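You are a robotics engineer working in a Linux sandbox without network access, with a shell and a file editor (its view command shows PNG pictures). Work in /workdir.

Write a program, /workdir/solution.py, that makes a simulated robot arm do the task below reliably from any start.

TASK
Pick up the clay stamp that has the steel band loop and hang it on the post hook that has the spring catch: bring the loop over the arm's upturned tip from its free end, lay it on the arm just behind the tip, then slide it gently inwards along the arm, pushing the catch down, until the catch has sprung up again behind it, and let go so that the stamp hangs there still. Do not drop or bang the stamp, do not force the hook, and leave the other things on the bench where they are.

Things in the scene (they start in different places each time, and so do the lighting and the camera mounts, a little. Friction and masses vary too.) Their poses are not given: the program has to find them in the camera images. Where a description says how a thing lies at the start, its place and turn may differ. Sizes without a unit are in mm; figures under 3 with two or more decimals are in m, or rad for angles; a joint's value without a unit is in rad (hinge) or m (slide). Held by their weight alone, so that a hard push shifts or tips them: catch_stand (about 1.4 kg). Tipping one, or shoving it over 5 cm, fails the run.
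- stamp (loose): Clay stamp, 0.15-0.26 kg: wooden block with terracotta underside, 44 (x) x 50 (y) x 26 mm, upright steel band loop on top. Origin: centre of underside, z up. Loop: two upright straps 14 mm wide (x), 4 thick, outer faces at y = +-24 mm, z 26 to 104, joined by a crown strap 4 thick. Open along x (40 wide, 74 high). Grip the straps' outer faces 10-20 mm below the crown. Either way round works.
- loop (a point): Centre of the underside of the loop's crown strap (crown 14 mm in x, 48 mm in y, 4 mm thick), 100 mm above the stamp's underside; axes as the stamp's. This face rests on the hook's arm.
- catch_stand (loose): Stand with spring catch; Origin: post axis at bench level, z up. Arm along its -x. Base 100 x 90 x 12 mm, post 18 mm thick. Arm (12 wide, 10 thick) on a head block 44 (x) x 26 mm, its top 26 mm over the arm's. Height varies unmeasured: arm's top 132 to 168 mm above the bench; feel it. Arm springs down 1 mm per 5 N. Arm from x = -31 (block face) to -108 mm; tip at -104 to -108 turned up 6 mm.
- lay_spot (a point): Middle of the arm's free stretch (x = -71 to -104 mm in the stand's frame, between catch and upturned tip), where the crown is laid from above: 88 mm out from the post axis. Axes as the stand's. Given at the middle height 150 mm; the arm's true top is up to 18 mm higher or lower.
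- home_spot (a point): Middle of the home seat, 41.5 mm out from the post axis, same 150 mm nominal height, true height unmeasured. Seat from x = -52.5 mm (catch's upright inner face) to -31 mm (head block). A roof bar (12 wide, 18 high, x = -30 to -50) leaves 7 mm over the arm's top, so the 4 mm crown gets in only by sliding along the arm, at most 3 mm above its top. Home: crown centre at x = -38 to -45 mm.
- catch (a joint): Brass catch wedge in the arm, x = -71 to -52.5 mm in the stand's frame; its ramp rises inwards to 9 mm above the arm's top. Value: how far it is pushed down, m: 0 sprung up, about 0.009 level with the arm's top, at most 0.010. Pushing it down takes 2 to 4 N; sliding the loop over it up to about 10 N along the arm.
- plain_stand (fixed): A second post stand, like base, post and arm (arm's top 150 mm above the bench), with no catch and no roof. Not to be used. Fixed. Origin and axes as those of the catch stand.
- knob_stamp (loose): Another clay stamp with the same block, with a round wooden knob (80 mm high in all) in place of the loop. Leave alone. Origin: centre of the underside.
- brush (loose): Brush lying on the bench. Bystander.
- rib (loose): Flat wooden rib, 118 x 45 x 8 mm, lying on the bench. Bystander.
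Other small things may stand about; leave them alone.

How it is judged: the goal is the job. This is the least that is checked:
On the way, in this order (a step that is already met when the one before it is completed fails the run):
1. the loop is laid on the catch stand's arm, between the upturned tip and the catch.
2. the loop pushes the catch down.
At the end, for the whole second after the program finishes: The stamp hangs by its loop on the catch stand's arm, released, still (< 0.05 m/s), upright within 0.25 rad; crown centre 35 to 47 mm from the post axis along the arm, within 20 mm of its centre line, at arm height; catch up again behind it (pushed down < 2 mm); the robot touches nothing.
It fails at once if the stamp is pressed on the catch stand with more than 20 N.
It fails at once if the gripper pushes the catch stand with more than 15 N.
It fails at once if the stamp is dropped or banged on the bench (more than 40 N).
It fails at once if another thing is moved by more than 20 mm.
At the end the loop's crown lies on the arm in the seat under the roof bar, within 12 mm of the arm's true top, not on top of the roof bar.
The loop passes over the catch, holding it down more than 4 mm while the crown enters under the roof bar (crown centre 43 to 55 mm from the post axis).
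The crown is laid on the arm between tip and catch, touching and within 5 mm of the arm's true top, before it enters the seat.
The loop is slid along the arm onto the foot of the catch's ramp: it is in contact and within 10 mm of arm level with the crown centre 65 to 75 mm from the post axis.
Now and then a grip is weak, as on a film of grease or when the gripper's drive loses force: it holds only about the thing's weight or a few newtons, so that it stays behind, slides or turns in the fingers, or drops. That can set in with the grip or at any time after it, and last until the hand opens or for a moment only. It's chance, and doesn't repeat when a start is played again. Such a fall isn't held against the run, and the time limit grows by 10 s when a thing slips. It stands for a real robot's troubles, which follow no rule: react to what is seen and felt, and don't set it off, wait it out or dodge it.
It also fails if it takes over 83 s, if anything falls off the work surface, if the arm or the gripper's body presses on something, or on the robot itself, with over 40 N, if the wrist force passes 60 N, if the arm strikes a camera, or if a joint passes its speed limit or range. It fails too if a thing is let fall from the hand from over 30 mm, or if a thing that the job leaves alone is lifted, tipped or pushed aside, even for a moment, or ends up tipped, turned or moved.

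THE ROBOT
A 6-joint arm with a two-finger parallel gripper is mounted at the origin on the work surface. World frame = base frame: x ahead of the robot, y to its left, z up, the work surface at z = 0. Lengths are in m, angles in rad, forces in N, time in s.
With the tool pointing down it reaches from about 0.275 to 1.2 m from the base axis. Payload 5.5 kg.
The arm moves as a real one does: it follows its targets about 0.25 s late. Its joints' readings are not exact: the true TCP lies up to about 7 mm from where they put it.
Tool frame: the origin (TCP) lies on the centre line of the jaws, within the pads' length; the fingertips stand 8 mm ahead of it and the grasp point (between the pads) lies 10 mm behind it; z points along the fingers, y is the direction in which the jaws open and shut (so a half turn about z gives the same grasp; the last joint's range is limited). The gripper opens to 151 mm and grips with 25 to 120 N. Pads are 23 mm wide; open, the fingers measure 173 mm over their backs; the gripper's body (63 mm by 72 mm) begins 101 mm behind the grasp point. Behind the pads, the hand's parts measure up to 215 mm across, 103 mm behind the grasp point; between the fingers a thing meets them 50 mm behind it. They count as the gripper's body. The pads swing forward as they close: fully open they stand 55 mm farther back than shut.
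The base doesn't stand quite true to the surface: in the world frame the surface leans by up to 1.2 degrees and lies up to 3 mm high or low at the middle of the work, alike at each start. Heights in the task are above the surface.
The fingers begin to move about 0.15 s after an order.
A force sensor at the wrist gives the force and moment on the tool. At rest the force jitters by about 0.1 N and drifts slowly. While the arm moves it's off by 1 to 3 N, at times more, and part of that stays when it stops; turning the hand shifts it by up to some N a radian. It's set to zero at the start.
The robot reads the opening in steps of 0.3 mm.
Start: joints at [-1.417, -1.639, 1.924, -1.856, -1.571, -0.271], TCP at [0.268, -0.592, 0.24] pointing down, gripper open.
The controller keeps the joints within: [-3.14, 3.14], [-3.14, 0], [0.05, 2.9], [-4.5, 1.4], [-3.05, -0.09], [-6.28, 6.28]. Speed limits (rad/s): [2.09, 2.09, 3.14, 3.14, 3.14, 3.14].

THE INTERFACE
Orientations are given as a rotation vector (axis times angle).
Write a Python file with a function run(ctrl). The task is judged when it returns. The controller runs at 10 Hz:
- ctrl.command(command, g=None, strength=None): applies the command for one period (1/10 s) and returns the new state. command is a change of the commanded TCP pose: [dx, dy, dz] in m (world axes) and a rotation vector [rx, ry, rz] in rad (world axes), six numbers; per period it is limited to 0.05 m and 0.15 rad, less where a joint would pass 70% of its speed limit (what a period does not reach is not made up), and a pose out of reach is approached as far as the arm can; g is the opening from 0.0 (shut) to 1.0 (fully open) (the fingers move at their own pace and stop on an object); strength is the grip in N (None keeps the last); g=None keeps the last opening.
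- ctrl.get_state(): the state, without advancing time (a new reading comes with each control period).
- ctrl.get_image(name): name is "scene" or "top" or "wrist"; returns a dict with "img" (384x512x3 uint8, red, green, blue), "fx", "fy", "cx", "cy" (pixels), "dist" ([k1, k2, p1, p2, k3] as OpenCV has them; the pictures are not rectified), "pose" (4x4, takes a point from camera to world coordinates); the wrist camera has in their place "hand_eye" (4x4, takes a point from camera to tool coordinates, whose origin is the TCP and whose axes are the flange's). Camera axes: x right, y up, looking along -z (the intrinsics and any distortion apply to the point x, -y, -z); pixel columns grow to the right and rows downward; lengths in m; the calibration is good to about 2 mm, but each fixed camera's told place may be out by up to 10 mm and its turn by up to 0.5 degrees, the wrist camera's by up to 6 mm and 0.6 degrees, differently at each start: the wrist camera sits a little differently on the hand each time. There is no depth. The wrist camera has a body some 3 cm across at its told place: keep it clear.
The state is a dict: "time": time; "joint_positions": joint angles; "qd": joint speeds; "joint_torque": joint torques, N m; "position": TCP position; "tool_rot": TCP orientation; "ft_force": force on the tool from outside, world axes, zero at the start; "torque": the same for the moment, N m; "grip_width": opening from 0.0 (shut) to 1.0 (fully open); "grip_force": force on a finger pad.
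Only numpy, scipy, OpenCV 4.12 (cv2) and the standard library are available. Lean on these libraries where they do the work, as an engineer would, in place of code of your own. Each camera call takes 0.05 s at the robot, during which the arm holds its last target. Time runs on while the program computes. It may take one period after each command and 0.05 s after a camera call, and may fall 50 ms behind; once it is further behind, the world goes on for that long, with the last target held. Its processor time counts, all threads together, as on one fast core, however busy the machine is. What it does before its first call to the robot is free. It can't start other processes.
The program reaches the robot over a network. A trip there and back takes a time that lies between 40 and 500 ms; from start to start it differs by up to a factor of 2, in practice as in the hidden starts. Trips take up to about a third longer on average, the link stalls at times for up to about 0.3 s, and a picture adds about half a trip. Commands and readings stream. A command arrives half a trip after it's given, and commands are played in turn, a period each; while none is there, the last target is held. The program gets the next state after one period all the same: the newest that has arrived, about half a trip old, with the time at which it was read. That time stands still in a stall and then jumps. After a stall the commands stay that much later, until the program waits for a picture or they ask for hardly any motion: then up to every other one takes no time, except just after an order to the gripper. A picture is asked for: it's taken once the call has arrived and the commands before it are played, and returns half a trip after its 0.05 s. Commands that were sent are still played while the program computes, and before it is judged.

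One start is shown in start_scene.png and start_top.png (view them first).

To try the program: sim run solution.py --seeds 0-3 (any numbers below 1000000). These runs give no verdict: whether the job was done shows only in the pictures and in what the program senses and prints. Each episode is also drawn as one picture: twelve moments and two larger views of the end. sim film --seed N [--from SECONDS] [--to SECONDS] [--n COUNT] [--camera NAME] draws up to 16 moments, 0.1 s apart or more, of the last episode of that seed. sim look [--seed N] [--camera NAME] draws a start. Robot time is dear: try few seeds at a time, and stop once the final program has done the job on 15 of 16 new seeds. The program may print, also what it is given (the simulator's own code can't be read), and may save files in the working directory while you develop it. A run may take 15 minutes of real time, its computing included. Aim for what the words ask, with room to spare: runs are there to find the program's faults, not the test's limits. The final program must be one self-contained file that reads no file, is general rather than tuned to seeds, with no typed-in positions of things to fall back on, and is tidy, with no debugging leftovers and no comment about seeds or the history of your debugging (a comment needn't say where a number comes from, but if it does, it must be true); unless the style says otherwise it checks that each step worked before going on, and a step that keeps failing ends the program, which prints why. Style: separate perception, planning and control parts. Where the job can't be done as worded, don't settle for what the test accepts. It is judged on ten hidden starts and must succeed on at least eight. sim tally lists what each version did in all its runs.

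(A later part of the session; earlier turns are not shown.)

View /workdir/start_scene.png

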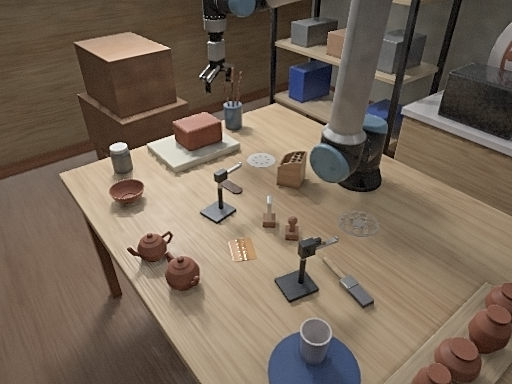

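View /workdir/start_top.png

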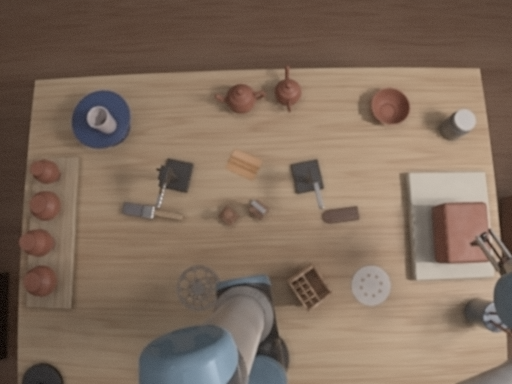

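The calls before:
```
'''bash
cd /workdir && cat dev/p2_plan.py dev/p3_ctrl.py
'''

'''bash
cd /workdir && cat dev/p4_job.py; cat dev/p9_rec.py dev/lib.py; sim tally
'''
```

```text
# ======================================================================================
# Planning
# ======================================================================================

POINT_DOWN = pose_of([0, 0, 0], Rotation.from_euler("x", np.pi))
GRIP_POINT = np.array([0, 0, 87]) * MM       # in the stamp's frame, 13 mm below the crown
GRASP_POINT = np.array([0, 0, -12]) * MM     # in the tool frame, between the pads
APPROACH_OPENING = 66 * MM
SAFE_Z = 0.23                # the fingertips clear the stands with the TCP at this height
PREGRASP_BACK = 60 * MM
CARRY_LIFT = 42 * MM         # clear of flat things, yet low so that a fall does little harm
STAGING_X = TIP_X - 37 * MM
OVER_TIP = 24 * MM           # crown above the arm's top while it passes the upturned tip


def looking_down(position, yaw, tilt=0.0):
    """Tool pose with the camera on the side that `yaw` points to, tilted to look that way."""
    return pose_of(position, Rotation.from_euler("ZY", [yaw, -tilt])) @ POINT_DOWN


def survey_pose(centre):
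    """Where the wrist camera overlooks the bench around a point."""
    yaw = np.arctan2(centre[1], centre[0])
    return looking_down(apply(upright([*centre[:2], 0], yaw), [-0.06, 0, 0.42]), yaw, 0.08)


def survey_centres(stands):
    """The middle between the stands' arms first, then the bench around it."""
    middle = np.mean([stand.at(-0.07) for stand in stands], axis=0)
    return within_reach(middle + np.array([[0, 0, 0], [-0.14, 0, 0], [-0.07, 0.2, 0], [-0.07, -0.2, 0]]))


def stand_viewpoints(stand, tool):
    """A stereo pair of tool poses over a stand, the nearer first."""
    poses = [looking_down(stand.at(-0.115, y, 0.23), yaw_of(stand.pose)) for y in (-0.075, 0.045)]
    return sorted(poses, key=lambda pose: np.linalg.norm(pose[:3, 3] - tool[:3, 3]))


def stamp_viewpoints(stamp, yaw, tool):
    """A level stereo pair of tool poses: beside the stamp on the nearer side, then over it."""
    frame = upright([*stamp.at()[:2], SAFE_Z], yaw)
    sides = within_reach(apply(frame, [[-0.015, -0.11, 0], [-0.015, 0.11, 0]]))
    side = sides[np.linalg.norm(sides - tool[:3, 3], axis=1).argmin()]
    return looking_down(side, yaw), looking_down(apply(frame, [-0.015, 0, 0]), yaw)


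def backed_off(tool, distance):
    return tool @ pose_of([0, 0, -distance])


def at_height(tool, z):
    return moved(tool, (z - tool[2, 3]) * UP)


def between(start, end, share):
    turn = Rotation.from_matrix(end[:3, :3] @ start[:3, :3].T).as_rotvec()
    rotation = Rotation.from_rotvec(turn * share) * Rotation.from_matrix(start[:3, :3])
    return pose_of(start[:3, 3] + share * (end[:3, 3] - start[:3, 3]), rotation)


def separation(start, end):
    """Distance and angle between two poses."""
    return (np.linalg.norm(end[:3, 3] - start[:3, 3]),
            Rotation.from_matrix(end[:3, :3] @ start[:3, :3].T).magnitude())


def obstacle_points(stands, knob_stamps):
    """Points on those parts of the things that stand high enough to be in the way."""
    post = grid([-0.009, 0.009], [-0.009, 0.009], np.arange(0.03, 0.14, 0.01))
    knob = grid(*[span(0.012, 0.012)] * 2, [0.03, 0.045, 0.08])
    clouds = [np.empty((0, 3))]
    for things, extra in ((stands, post), (knob_stamps, knob)):
        for thing in things:
            points = np.r_[thing.model.lifted(thing.lift), extra]
            _, thinned = np.unique((points / (4 * MM)).round(), axis=0, return_index=True)
            clouds.append(apply(thing.pose, points[thinned[points[thinned, 2] > 0.02]]))
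    return np.concatenate(clouds)


class Hand:
    """The gripper's shape, with the stamp if it is held, for keeping clear of obstacles."""

    def __init__(self, opening, held=None):
        parts = finger_parts(opening) + [box((-12, 12), (-25, 25), (-120, -60)),
                                         box((-32, 32), (-45, 45), (-300, -111)),
                                         box((60, 106), (-40, 6), (-237, -191))]
        if held is not None:
            parts += [apply(held, BLOCK), apply(held, box((-7, 7), (-24, 24), (26, 104)))]
        faces = [faces_of(part) for part in parts]
        self.faces, self.part_starts = np.concatenate(faces), np.cumsum([0] + [len(f) for f in faces[:-1]])

    def clearance(self, path, obstacles):
        """Least distance to the obstacle points along a path of tool poses, up to 3 cm."""
        least = 0.03
        for start, end in zip(path, path[1:]):
            distance, angle = separation(start, end)
            shares = np.linspace(0, 1, 2 + int(distance / 0.01 + angle / 0.12))
            turns = Slerp([0, 1], Rotation.from_matrix([start[:3, :3], end[:3, :3]]))(shares).as_matrix()
            places = start[:3, 3] + np.outer(shares, (end - start)[:3, 3])
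            local = ((obstacles - places[:, None]) @ turns).reshape(-1, 3)
            local = local[(np.abs(local[:, 0]) < np.where(local[:, 2] < -0.16, 0.14, 0.09)) & (np.abs(local[:, 1]) < 0.11)]
            heights = local @ self.faces[:, :3].T + self.faces[:, 3]
            least = np.maximum.reduceat(heights, self.part_starts, axis=1).min(initial=least)
        return least


def grip_pose(stamp, heading, tilt=0.0):
    """Tool pose for gripping the straps, the way round that puts the camera nearest `heading`."""
    half_turn = 0.0 if np.cos(yaw_of(stamp.pose) - heading) > 0 else np.pi
    return stamp.pose @ looking_down(GRIP_POINT, half_turn, tilt) @ pose_of(-GRASP_POINT)


def plan_grip_tilt(stamp, heading, obstacles):
    """The least lean of the hand, about its closing axis, that keeps it clear of the obstacles."""
    hand, room = Hand(APPROACH_OPENING), {}
    for tilt in (0.0, 0.2, -0.2, 0.4, -0.4, 0.6, -0.6):
        grip = grip_pose(stamp, heading, tilt)
        before = backed_off(grip, PREGRASP_BACK)
        room[tilt] = hand.clearance([at_height(before, SAFE_Z), before, grip], obstacles)
        if room[tilt] > 7 * MM:
            break
    tilt = max(room, key=room.get)
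    if room[tilt] < 0:
        raise StepFailed("there is no room for the hand around the stamp")
    return tilt


def square_to(stand, crown):
    """Pose of a stamp that is square to the stand and has its crown at this world point."""
    return moved(stand.pose, crown - stand.at(*CROWN))


def crown_at(stand, held, x, above):
    """Tool pose that holds the stamp square to the stand with its crown over a place on the arm."""
    return square_to(stand, stand.on_arm(x, above)) @ np.linalg.inv(held)


def threading_height(stand, held, knob_stamps):
    """How far above the arm's top the crown passes the tip: low, unless the knob stamp is in the way."""
    hand, obstacles = Hand(LOOP_WIDTH, held), obstacle_points([], knob_stamps)
    low, high = OVER_TIP, 88 * MM + CROWN[2] - NOMINAL_ARM_Z - stand.lift
    path = [crown_at(stand, held, x, low) for x in (STAGING_X, LAY_X)]
    return low if hand.clearance(path, obstacles) > 15 * MM else max(low, high)


def fits_at_home(stand, held):
    """Whether the hand, holding the stamp as it does, clears the head block with the crown in the seat."""
    home = crown_at(stand, held, HOME_X, 0.0)
    return Hand(LOOP_WIDTH).clearance([home, home], obstacle_points([stand], [])) > 4.5 * MM


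def plan_carry(start, goal, held, obstacles, vias):
    """Waypoints from the lifted stamp to the goal.

    The path stays low and goes around the obstacles by one of the vias if it can, else over them.
    """
    hand = Hand(LOOP_WIDTH, held)
    at_ends = min(hand.clearance([pose, pose], obstacles) for pose in (start, goal))
    length = sum(np.linalg.norm(vias[:, :2] - end[:2, 3], axis=1) for end in (start, goal))
    routes = [[]] + [[pose_of(via, Rotation.from_matrix(end[:3, :3]))]
                     for via in vias[np.argsort(length)[:40]] for end in (goal, start)]
    low, over_knob, over_all = start[2, 3] + np.array([0.0, 0.062, 0.19])
    for z, wanted in ((low, 18 * MM), (over_knob, 12 * MM), (low, 8 * MM), (over_all, 2 * MM)):
        for route in routes:
            path = [at_height(pose, z) for pose in (start, *route, goal)] + [goal]
            if hand.clearance([start, *path], obstacles) >= min(wanted, max(at_ends - 2 * MM, 2 * MM)):
                return path
    raise StepFailed("there is no clear path to the hook")


# ======================================================================================
# Control
# ======================================================================================

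PERIOD = 0.1
TURN_RATE = 1.1              # rad/s
GRIP_FORCE = 40.0
# The fingers are sent only a little past the straps, so that they cannot close on the
# stand if the stamp slips out.
GRIP_OPENING = LOOP_WIDTH - 10 * MM
REST_FORCE = 2.5             # N on the arm while sliding, about the stamp's weight


class BadGrip(Exception):
    """The fingers do not hold the stamp as they should; it must be gripped anew."""


class StampLost(BadGrip):
    """The stamp is out of the fingers."""


class Blocked(StepFailed):
    """A move in free air met resistance."""


class Arm:
    """Streams pose targets to the robot and watches the grip and the wrist force."""

    def __init__(self, ctrl):
        self.ctrl = ctrl
        self.target = tool_pose(ctrl.get_state())
        self.holding = False

    @property
    def state(self):
        return self.ctrl.get_state()

    @property
    def opening(self):
        return self.state["grip_width"] * MAX_OPENING

    @property
    def grips_firmly(self):
        return self.state["grip_force"] > 0.8 * GRIP_FORCE

    def step(self, target, opening=None):
        """Commands one period."""
        turn = Rotation.from_matrix(target[:3, :3] @ self.target[:3, :3].T).as_rotvec()
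        self.ctrl.command(np.r_[target[:3, 3] - self.target[:3, 3], turn],
                          g=None if opening is None else opening / MAX_OPENING, strength=GRIP_FORCE)
        self.target = target
        if self.holding and self.opening < LOOP_WIDTH - 4 * MM:
            raise StampLost("the stamp has left the fingers")

    def hold(self, periods):
        """Keeps the target; returns the mean wrist force meanwhile."""
        forces = []
        for _ in range(periods):
            self.step(self.target)
            forces.append(self.state["ft_force"])
        return np.mean(forces, axis=0)

    def move(self, *path, speed=0.45, limit=15.0, opening=None, settle=4):
        """Moves smoothly through the poses; backs off and gives up if the force changes by `limit`."""
        free, resisted = np.array(self.state["ft_force"]), 0
        for goal in path:
            start = self.target
            distance, angle = separation(start, goal)
            if distance < 0.05 * MM and angle < 1e-3:
                continue
            duration = max(1.5 * distance / speed, 1.5 * angle / TURN_RATE, np.sqrt(2.7 * distance / speed))
            for u in np.linspace(0, 1, 2 + int(duration / PERIOD))[1:]:
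                self.step(between(start, goal, u * u * (3 - 2 * u)), opening)
                opening = None
                resisted = resisted + 1 if np.linalg.norm(self.state["ft_force"] - free) > limit else 0
                if resisted == 2:
                    met = tool_pose(self.state)
                    for share in (0.3, 0.5, 1.0):
                        self.step(between(self.target, met, share))
                    raise Blocked("the hand met something in its way")
        if settle:
            self.hold(settle)

    def wait_until(self, condition, periods=20):
        for _ in range(periods):
            if condition():
                return True
            self.hold(1)
        return condition()

    def release(self, opening):
        self.holding = False
        self.step(self.target, opening)
        if not self.wait_until(lambda: self.opening > opening - 3 * MM):
            raise StepFailed("the fingers did not open")

    def grip(self):
        """Closes on the straps, giving way upwards as the pads swing forward."""
        self.step(self.target, GRIP_OPENING)
        self.hold(1)
        self.step(moved(self.target, 0.5 * MM * UP))
        self.wait_until(lambda: self.opening < LOOP_WIDTH + MM)
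        self.hold(2)
        if abs(self.opening - LOOP_WIDTH) > 3 * MM:
            raise BadGrip(f"the fingers closed to {self.opening / MM:.0f} mm, not on the straps")
        self.holding = True

    def touch_down(self, expected_z):
        """Lowers until the stamp rests on something, which is expected with the TCP at this height.

        The target leads the last reported height only by so much, which bounds the force
        however late the readings come. Returns the force in free air, or None if nothing was met.
        """
        touch, floor, pressed = 2.0, expected_z - 8 * MM, 0
        self.wait_until(lambda: separation(tool_pose(self.state), self.target)[0] < 1.5 * MM)
        recent = deque([self.hold(1) for _ in range(2)], maxlen=12)
        for _ in range(150):
            free = np.median(recent, axis=0)
            z, force = self.state["position"][2], self.state["ft_force"][2] - free[2]
            pressed = pressed + 1 if force > touch else 0
            if pressed >= 2 or force > 2 * touch:
                self.step(at_height(self.target, z + (force - REST_FORCE) / ARM_STIFFNESS))
                return free
            if z < floor + 0.2 * MM:
                return None
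            recent.append(np.array(self.state["ft_force"]))
            lead, stride = (2.4 * MM, 0.7 * MM) if z > expected_z + 7 * MM else (1.4 * MM, 0.35 * MM)
            now = self.target[2, 3]
            self.step(at_height(self.target, now if pressed else min(now, max(now - stride, z - lead, floor))))
        return None

    def slide(self, shift, free):
        """Slides along the arm by `shift`; returns False, having eased off, if it takes too much force."""
        stride, lead, limit = 0.9 * MM, 6 * MM, 11.0
        length = np.linalg.norm(shift)
        direction, start, done = shift / length, self.target, 0.0
        for _ in range(150):
            force = self.state["ft_force"] - free
            reached = (self.state["position"] - start[:3, 3]) @ direction
            if np.abs([force @ direction, force[2]]).max() > limit:
                self.step(moved(start, direction * (reached - 1.5 * MM)))
                return False
            if done >= length:
                return True
            done = min(length, max(done, min(done + stride, reached + lead)))
            self.step(moved(start, direction * done))
        return False
```

```text
# ======================================================================================
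# The job
# ======================================================================================

ATTEMPTS = 4
TIME_LIMIT = 83.0
CHECK_X = -61 * MM           # crown on the catch, just before it goes under the roof bar
UNDER_ROOF_X = -52 * MM      # from here on the crown is not drawn back: the catch may be up
SEATED_X = -44.5 * MM        # from here on the crown is behind the catch
STAMP_SEEN = 0.25            # least score of a believable fit of the stamp
def D(p): return Rotation.from_matrix(p[:3,:3]).as_euler('xyz',degrees=True).round(1)  #DBG


class Job:
    def __init__(self, ctrl):
        self.arm, self.cameras = Arm(ctrl), Cameras(ctrl)
        self.stands = []             # the catch stand first, once it is known
        self.knob_stamps = []        # all that may be the knob stamp
        self.bare_bench = None       # places over which a detour may lead
        self.held = None             # the stamp's pose in the tool frame

    @property
    def stand(self):
        return self.stands[0]

    @property
    def held_stamp(self):
        return Thing(STAMP, self.arm.target @ self.held)

    def say(self, text):
        print(f"{self.arm.state['time']:5.1f} s  {text}")

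    def obstacles(self, stamp):
        """Points to keep clear of; nothing else stands where the stamp is."""
        self.knob_stamps = [k for k in self.knob_stamps if flat_distance(k.at(), stamp.at()) > 0.05]
        return obstacle_points(self.stands, self.knob_stamps)

    def rise(self):
        self.arm.move(at_height(self.arm.target, max(SAFE_Z, self.arm.target[2, 3])), speed=0.25, settle=0)

    def views_from(self, poses, opening=None):
        views = []
        for pose in poses:
            self.arm.move(pose, opening=opening)
            views.append(self.cameras.look())
        return views

    # ---- finding things ---------------------------------------------------------------

    def survey(self):
        """Finds the stands; returns a picture of the bench between them."""
        top, at_start = self.cameras.top(), self.cameras.wrist()
        stands = find_stands(top)
        if len(stands) < 2 or stands[1].score < 0.05:
            raise StepFailed("the two stands were not found in the top picture")
        self.arm.move(survey_pose(survey_centres(stands)[0]))
        view = self.cameras.wrist()
        self.cameras.calibrate([at_start, view])
        self.say("top " + str([round(float(s.score), 2) for s in stands]))  #DBG
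        stands = [fit_rough_stand(stand, view) for stand in stands]
        self.stands = sorted(stands, key=lambda stand: -catch_evidence(stand, [view]))
        self.say("stands " + str([(round(float(s.score), 2), round(catch_evidence(s, [view]))) for s in self.stands]))  #DBG
        return view

    def measure_catch_stand(self):
        """Measures the likelier stand in stereo, and the other one if the first has no catch."""
        for _ in range(2):
            views = self.views_from(stand_viewpoints(self.stand, self.arm.target))
            stand = fit_catch_stand(self.stand, views)
            self.say(f" {stand.score:.2f} {catch_evidence(stand, views):.0f} {D(stand.pose)}")  #DBG
            if stand.score > 0.25 and catch_evidence(stand, views) > 15:
                self.stands[0] = stand
                self.say(f"catch stand at {stand.at().round(3)}, arm's top at z = {stand.on_arm(LAY_X)[2]:.3f}")
                return
            self.stands.reverse()
        raise StepFailed("neither stand shows a catch")

    def find_on_bench(self, centres, overview=None):
        """Looks for the stamp around each centre in turn; returns it and its grip, with the hand above it."""
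        bench_z, tried = self.stand.at()[2], []
        for centre in centres:
            if overview is None:
                self.rise()
                overview, = self.views_from([survey_pose(centre)])
            self.knob_stamps += [k for k in find_knob_stamps(overview, bench_z) if k.score > 0.35]
            for stamp in find_stamps(overview, bench_z)[:2]:
                is_new = all(flat_distance(stamp.at(), place) > 0.03 for place in tried)
                if stamp.score > 0.15 and is_new and flat_distance(stamp.at(), centre) < 0.33:
                    self.say(f"stamp {stamp.score:.2f} knobs " + str([(k.at().round(3)[:2], round(k.score, 2)) for k in self.knob_stamps]))  #DBG
                    tried.append(stamp.at())
                    found = self.close_in_on(stamp)
                    if found:
                        return found
            overview = None
        raise StepFailed("the loop stamp was not found standing on the bench; if it fell, it may lie on its side")

    def close_in_on(self, stamp):
        """Measures a candidate in stereo, then from close by; returns it and its grip, or None."""
        self.rise()
        heading = yaw_of(grip_pose(stamp, yaw_of(self.stand.pose)))
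        views = self.views_from(stamp_viewpoints(stamp, heading, self.arm.target), APPROACH_OPENING)
        stamp = fit_standing_stamp(fit_standing_stamp(stamp, views[1:], self.stands), views, self.stands)
        self.say(f"high {stamp.at().round(4)} {stamp.score:.2f}")  #DBG
        if stamp.score < STAMP_SEEN:
            return None
        plain = track_stand(self.stands[1], views[1], [stamp])
        if plain.score > 0.3:
            self.stands[1] = plain
        tilt = plan_grip_tilt(stamp, heading, self.obstacles(stamp))
        before = backed_off(grip_pose(stamp, heading, tilt), PREGRASP_BACK)
        self.arm.move(at_height(before, SAFE_Z), before, speed=0.3)
        stamp = fit_standing_stamp(stamp, [self.cameras.look()], self.stands)
        self.say(f"low {stamp.at().round(4)} {stamp.score:.2f} tilt {tilt} {D(stamp.pose)}")  #DBG
        if stamp.score < STAMP_SEEN:
            return None
        self.say(f"stamp at {stamp.at().round(3)}")
        stamp = replace(stamp, pose=upright(stamp.at(*CROWN) - CROWN, yaw_of(stamp.pose)))
        return stamp, grip_pose(stamp, heading, tilt)

    def find_on_arm(self, view, may_have_fallen):
        """The stamp and its crown's place along the arm if it hangs there, else None."""
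        if flat_distance(view.tool[:3, 3], self.stand.on_arm(LAY_X)) > 0.09:
            return None
        self.stands[0] = track_stand(self.stand, view, [])
        stamp = fit_hanging_stamp(self.stand, view)
        self.say(f"hanging {crown_along_arm(stamp, self.stand, view)/MM:.1f} {stamp.score:.2f} {D(np.linalg.inv(self.stand.pose)@stamp.pose)}")  #DBG
        rivals = find_stamps(view, self.stand.at()[2]) if may_have_fallen else []
        if stamp.score < max([STAMP_SEEN, *(rival.score for rival in rivals)]):
            return None
        return stamp, crown_along_arm(stamp, self.stand, view)

    def find_again_on_bench(self, stamp, grip, view):
        """The stamp and its grip after a slip: where it was gripped, or wherever it fell."""
        hand = view.tool[:3, 3]
        if flat_distance(hand, grip[:3, 3]) < 0.05:
            seen = fit_standing_stamp(stamp, [view], self.stands)
            self.say(f"again {seen.at().round(4)} {seen.score:.2f}")  #DBG
            if seen.score > 1.3 * STAMP_SEEN:
                seen = replace(seen, pose=upright([*seen.at(*CROWN)[:2], stamp.at()[2]], yaw_of(seen.pose)))
                return seen, seen.pose @ np.linalg.inv(stamp.pose) @ grip
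        return self.find_on_bench([hand, survey_centres(self.stands)[0]])

    def check_hold(self, resting, at_stand=True, may_have_turned=True):
        """Measures the held stamp anew; returns its shift in the fingers and its crown's place along the arm."""
        for _ in range(2):
            view = self.cameras.look()
            expected = Thing(STAMP, view.tool @ self.held)
            if at_stand:
                self.stands[0] = track_stand(self.stand, view, [expected])
            stamp = fit_held_stamp(expected, view, self.stands, resting)
            if stamp.score > STAMP_SEEN:
                break
            self.say(f"score {stamp.score:.2f}")  #DBG
            self.arm.hold(3)         # time for the fingers to tell if it is gone
        else:
            if resting:
                raise BadGrip("the stamp is not seen between the fingers")
            stamp = expected
        shift = np.linalg.norm((stamp.at(*CROWN) - expected.at(*CROWN)) @ expected.pose[:3, [0, 2]])
        if may_have_turned or shift > 0.8 * MM:
            self.held = np.linalg.inv(view.tool) @ stamp.pose
        h = np.linalg.inv(view.tool) @ stamp.pose; self.say(f"held {(apply(h, CROWN)/MM).round(1)} {D(POINT_DOWN@h)} s {stamp.score:.2f} shift {shift/MM:.1f} crown {crown_along_arm(stamp, self.stand, view)/MM:.1f} stand {(self.stand.on_arm(LAY_X)/MM).round(1)} {self.stand.score:.2f} grip {self.arm.state['grip_force']:.1f}")  #DBG
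        return shift, crown_along_arm(stamp, self.stand, view)

    # ---- handling the stamp -----------------------------------------------------------

    def grip(self, stamp, grip):
        try:
            self.arm.move(backed_off(grip, 38 * MM), grip, speed=0.1, limit=8.0, settle=2)
        except Blocked:
            raise BadGrip("the fingers met something on the way to the straps") from None
        if stamp.pose[:3, 0] @ grip[:3, 0] < 0:
            stamp = turned(stamp, [np.pi])[0]
        self.held = np.linalg.inv(grip) @ stamp.pose
        self.arm.grip()

    def lift(self):
        """Lifts the stamp off the bench; puts it back if the fingers do not hold it firmly."""
        bench_z = self.held_stamp.at()[2]
        self.arm.move(moved(self.arm.target, CARRY_LIFT * UP), speed=0.12, limit=25.0)
        shift, _ = self.check_hold(resting=False, at_stand=False)
        if shift > 5 * MM or not self.arm.grips_firmly:
            gap = self.held_stamp.at()[2] - bench_z - (2 * MM + 0.15 * shift)
            self.arm.move(moved(self.arm.target, -max(0.0, gap) * UP), speed=0.08, settle=2)
            raise BadGrip("the fingers did not hold the lifted stamp firmly")

    def thread(self):
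        """Carries the stamp to the hook and brings the loop over the tip."""
        obstacles = self.obstacles(self.held_stamp)
        above = threading_height(self.stand, self.held, self.knob_stamps)
        staging = crown_at(self.stand, self.held, STAGING_X, above)
        path = plan_carry(self.arm.target, staging, self.held, obstacles, self.bare_bench)
        self.say(f"path {[p[:3,3].round(3) for p in path[1:-1]]} above {above:.3f}")  #DBG
        self.arm.move(*path, speed=0.17, limit=8.0)
        for tries_left in (1, 0):
            self.check_hold(resting=False)
            staging, over_arm = (crown_at(self.stand, self.held, x, above) for x in (STAGING_X, LAY_X))
            try:
                self.arm.move(staging, over_arm, speed=0.06, limit=5.0, settle=0)
                break
            except Blocked:
                self.arm.move(staging, speed=0.06, limit=25.0)
                if not tries_left:
                    raise
        self.arm.move(crown_at(self.stand, self.held, LAY_X, OVER_TIP), speed=0.06, limit=5.0, settle=0)

    def lay(self):
        """Lays the crown on the arm's free stretch; returns its place and the force reading in free air."""
        seen_z = crown_at(self.stand, self.held, LAY_X, 0.0)[2, 3]
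        free = self.arm.touch_down(seen_z)
        if free is None:
            raise BadGrip("the crown did not meet the arm")
        self.arm.hold(4)
        early = self.arm.target[2, 3] - seen_z
        self.say(f"crown laid on the arm, {early / MM:+.1f} mm from the height seen")
        # One picture leaves the crown's depth along the line of sight open; the touch has settled it.
        sight = apply(self.held, CROWN) - self.cameras.hand_eye[:3, 3]
        self.held = moved(self.held, -early * sight / (self.arm.target[2, :3] @ sight))
        _, x = self.check_hold(resting=True)
        off_centre = np.linalg.norm(apply(self.held, GRIP_POINT) - GRASP_POINT)
        if off_centre > 8 * MM or not self.arm.grips_firmly or not fits_at_home(self.stand, self.held):
            self.square_up()
            raise BadGrip("the stamp is not held well enough to pass the catch")
        return x, free

    def lay_again(self):
        """Like `lay`, for a stamp that was gripped where it hung; leaves it there if it is nearly home."""
        free = self.arm.hold(2) - REST_FORCE * UP
        if not self.arm.grips_firmly:
            raise BadGrip("the fingers did not close firmly")
        _, x = self.check_hold(resting=True)
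        if x > UNDER_ROOF_X:
            return x, free
        if abs(x - LAY_X) > 5 * MM:
            self.slide(LAY_X - x, free)
            self.check_hold(resting=True)
        self.arm.move(crown_at(self.stand, self.held, LAY_X, 5 * MM), speed=0.03, limit=10.0, settle=2)
        return self.lay()

    def slide(self, distance, free):
        """Slides the crown along the arm; says whether that went without undue force."""
        gentle = self.arm.slide(self.stand.pose[:3, 0] * distance, free)
        self.arm.hold(4)
        return gentle

    def slide_home(self, x, free):
        """Slides the crown over the catch into the seat, looking on the way that it comes along."""
        for goal in (CHECK_X, HOME_X, HOME_X):
            if x > goal - 2 * MM:
                continue
            gentle = self.slide(goal - x, free)
            shift, x = self.check_hold(resting=True, may_have_turned=False)
            if x < UNDER_ROOF_X and (shift > 2 * MM or not gentle):
                self.slide(LAY_X - x, free)
                self.square_up()
                raise BadGrip("the crown stayed behind at the catch")
        self.square_up()

    def square_up(self):
        """Turns the stamp upright about its crown, so that it does not swing when let go."""
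        square = square_to(self.stand, self.held_stamp.at(*CROWN)) @ np.linalg.inv(self.held)
        if separation(self.arm.target, square)[1] > 0.015:
            self.say("squaring")  #DBG
            self.arm.move(square, speed=0.015, limit=25.0, settle=3)

    def let_go(self):
        self.arm.release(APPROACH_OPENING)
        self.arm.move(backed_off(self.arm.target, PREGRASP_BACK), speed=0.12, limit=10.0)

    def wait_until_still(self, stamp, view):
        """Watches the hanging stamp until several pictures in a row show it unchanged."""
        calm = 0
        while self.arm.state["time"] < TIME_LIMIT + 8:      # a swing comes of a slip, which adds time
            before, view = view, self.cameras.look()
            print(f"{motion_between(stamp, before, view):.1f}", end=" ")  #DBG
            calm = calm + 1 if motion_between(stamp, before, view) < 1.6 else 0
            if calm >= (7 if self.arm.state["time"] < TIME_LIMIT - 4 else 2):
                return True
        return False

    # ---- the whole job ----------------------------------------------------------------

    def attempt(self, stamp, grip, on_arm):
        """One try, from gripping the stamp to letting it go; says whether it got out of the fingers."""
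        lost = False
        try:
            self.grip(stamp, grip)
            if on_arm:
                self.slide_home(*self.lay_again())
            else:
                self.lift()
                self.thread()
                self.slide_home(*self.lay())
        except BadGrip as trouble:
            self.say(f"{trouble}; gripping anew")
            lost = isinstance(trouble, StampLost)
        self.let_go()
        return lost

    def run(self):
        overview = self.survey()
        self.measure_catch_stand()
        self.bare_bench = bare_bench(overview, self.stand.at()[2])
        stamp, grip = self.find_on_bench(survey_centres(self.stands), overview)
        hanging = None
        for _ in range(ATTEMPTS):
            lost = self.attempt(stamp, grip, on_arm=hanging is not None)
            view = self.cameras.look()
            hanging = self.find_on_arm(view, may_have_fallen=lost)
            if hanging is None:
                stamp, grip = self.find_again_on_bench(stamp, grip, view)
                continue
            stamp, x = hanging
            if x > SEATED_X:
                still = "still" if self.wait_until_still(stamp, view) else "but it is not yet still"
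                self.say(f"the stamp hangs behind the catch, {-x / MM:.1f} mm from the post axis, {still}")
                return
            stamp = replace(stamp, pose=square_to(self.stand, stamp.at(*CROWN)))
            grip = grip_pose(stamp, yaw_of(self.stand.pose))
        raise StepFailed(f"the stamp was not home after {ATTEMPTS} attempts")


def run(ctrl):
    try:
        Job(ctrl).run()
    except StepFailed as reason:
        print(f"stopped: {reason}")


_run = run
class _Rec:
    def __init__(s, c): s.c=c; s.shots=[]; s.log=[]
    def get_state(s): return s.c.get_state()
    def command(s, cmd, g=None, strength=None):
        g=s.inject(cmd,g)
        r=s.c.command(cmd,g=g,strength=strength); s.log.append(dict(r,cmd=np.array(cmd),g=g)); return r
    def inject(s,cmd,g):
        if s.when is None: return g
        import sys
        f=sys._getframe(); names=[]
        while f: names.append(f.f_code.co_name); f=f.f_back
        if s.when[0] in names and s.n<=s.when[1]: s.n+=1
        elif s.n>s.when[1]: s.n+=1
        if s.n==s.when[1]+1: print('INJECT',s.c.get_state()['time'],s.c.get_state()['position']); return 0.36
        if s.n==s.when[1]+4: s.when=None; return GRIP_OPENING/MAX_OPENING
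        return g
    def get_image(s,n):
        if not s.shots:
            import json
            im=s.c.get_image(n); s.shots.append(dict(im,name=n,state=s.c.get_state())); s.n=0
            s.when=json.load(open('/workdir/dev/inject.json')).get('%.4f'%im['pose'][0,3]); return im
        im=s.c.get_image(n); s.shots.append(dict(im,name=n,state=s.c.get_state())); return im
def run(ctrl):
    import pickle, traceback, glob
    np.set_printoptions(suppress=True)
    r=_Rec(ctrl)
    try: _run(r)
    except Exception: print(traceback.format_exc())
    n='%.4f'%r.shots[0]['pose'][0,3]; n+='_%d'%len(glob.glob('/workdir/dev/data/r_%s*'%n)); print('rec',n)
    pickle.dump((r.shots,r.log),open('/workdir/dev/data/r_%s.pkl'%n,'wb'))
import pickle,glob,time
for f in ['p0_head','p1_perc','p2_plan','p3_ctrl','p4_job']: exec(open(f'/workdir/dev/{f}.py').read())
np.set_printoptions(precision=4,suppress=True,linewidth=170)
def mk(o,he=None):
    if 'pose' in o: v=View(o,o['pose'])
    else:
        t=tool_pose(o['state']); v=View(o,t@(o['hand_eye'] if he is None else he),t,o['state']['grip_width']*MAX_OPENING)
    v.img=o['img']; return v
def draw(v,things,crop=None,S=4,others=(),mask=True):
    im=cv2.resize((255*(v.img[:,:,::-1]/255.)**0.8).astype('uint8'),None,fx=S,fy=S,interpolation=cv2.INTER_CUBIC)
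    if mask:
        cs,_=cv2.findContours(cv2.resize(v.blocked,None,fx=S,fy=S,interpolation=0),cv2.RETR_LIST,1); cv2.drawContours(im,cs,-1,(255,0,255),1)
    for k,t in enumerate(things):
        px=t.edges(v,[o for o in others if o is not t])[2]
        for p in (px+.5)*S-.5: cv2.circle(im,tuple(np.round(p*16).astype(int)),16,[(0,255,0),(0,0,255),(255,255,0),(255,0,0)][k%4],-1,cv2.LINE_AA,4)
    if crop is not None:
        c,w,h=crop; u=v.project(c); im=cv2.getRectSubPix(im,(w*S,h*S),(float(round(u[0]*S)),float(round(u[1]*S))))
    return im
def sheet(ims,n,f='/workdir/dev/v.png'):
    while len(ims)%n: ims.append(ims[0]*0)
    cv2.imwrite(f,np.vstack([np.hstack(ims[i:i+n]) for i in range(0,len(ims),n)]))
def desc(t): return '%s rpy %s lift %.1f s %.2f'%((t.at()*1000).round(1),Rotation.from_matrix(t.pose[:3,:3]).as_euler('xyz',degrees=True).round(1),t.lift*1000,t.score)
B=['0.3054','0.3154','0.3409','0.2991','0.3374','0.3186']
def load(n):
    shots,log=pickle.load(open(f'/workdir/dev/data/r_{n}.pkl','rb'))
    ov=[s for s in shots if s['name']=='wrist' and s['state']['position'][2]>0.4 and s['state']['time']<6][-1]
    he=shots[1]['hand_eye']; vs=[mk(shots[1]),mk(ov)]
    for v in vs: v.pose=he
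    he,sc=calibrate_hand_eye(he,vs)
    def V(t):
        v=mk(min(shots,key=lambda s:abs(s['state']['time']-t)),he); v.block_hand(); return v
    o=V(ov['state']['time']); st=sorted([fit_rough_stand(s,o) for s in find_stands(mk(shots[0]))],key=lambda s:-catch_evidence(s,[o]))
    cl=[s['state']['time'] for s in shots if abs(s['state']['position'][2]-0.23)<0.006 and s['state']['grip_width']>.9 and np.abs(s['state']['qd']).max()<.015 and s['state']['time']>3][:2]
    st[0]=fit_catch_stand(st[0],[V(t) for t in cl])
    return shots,V,o,st
version 1, dev/probe0.py: 1 runs, on seeds 0; peak wrist force 0 N, highest fall 0 mm, largest shift of a thing to be left alone 0 mm
version 2, dev/probe1.py: 2 runs, on seeds 0-1; peak wrist force 1 N, highest fall 0 mm, largest shift of a thing to be left alone 0 mm
version 3, dev/probe2.py: 6 runs, on seeds 4-9; peak wrist force 3 N, highest fall 0 mm, largest shift of a thing to be left alone 0 mm
version 4, dev/rec.py: 1 runs, on seeds 0; peak wrist force 16 N, highest fall 0 mm, largest shift of a thing to be left alone 0 mm
version 5, dev/rec.py: 1 runs, on seeds 0; peak wrist force 9 N, highest fall 5 mm, largest shift of a thing to be left alone 0 mm
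version 6, dev/rec.py: 2 runs, on seeds 8-9; peak wrist force 6 N, highest fall 0 mm, largest shift of a thing to be left alone 0 mm
version 7, dev/rec.py: 3 runs, on seeds 4-6; peak wrist force 10 N, highest fall 0 mm, largest shift of a thing to be left alone 0 mm
version 8, dev/rec.py: 4 runs, on seeds 6,13,15-16; peak wrist force 10 N, highest fall 0 mm, largest shift of a thing to be left alone 0 mm
version 9, dev/rec.py: 4 runs, on seeds 4-5,13,16; peak wrist force 8 N, highest fall 46 mm, largest shift of a thing to be left alone 0 mm
version 10, dev/rec.py: 6 runs, on seeds 100-105; peak wrist force 8 N, highest fall 0 mm, largest shift of a thing to be left alone 0 mm
The program as it stands hasn't run.
```

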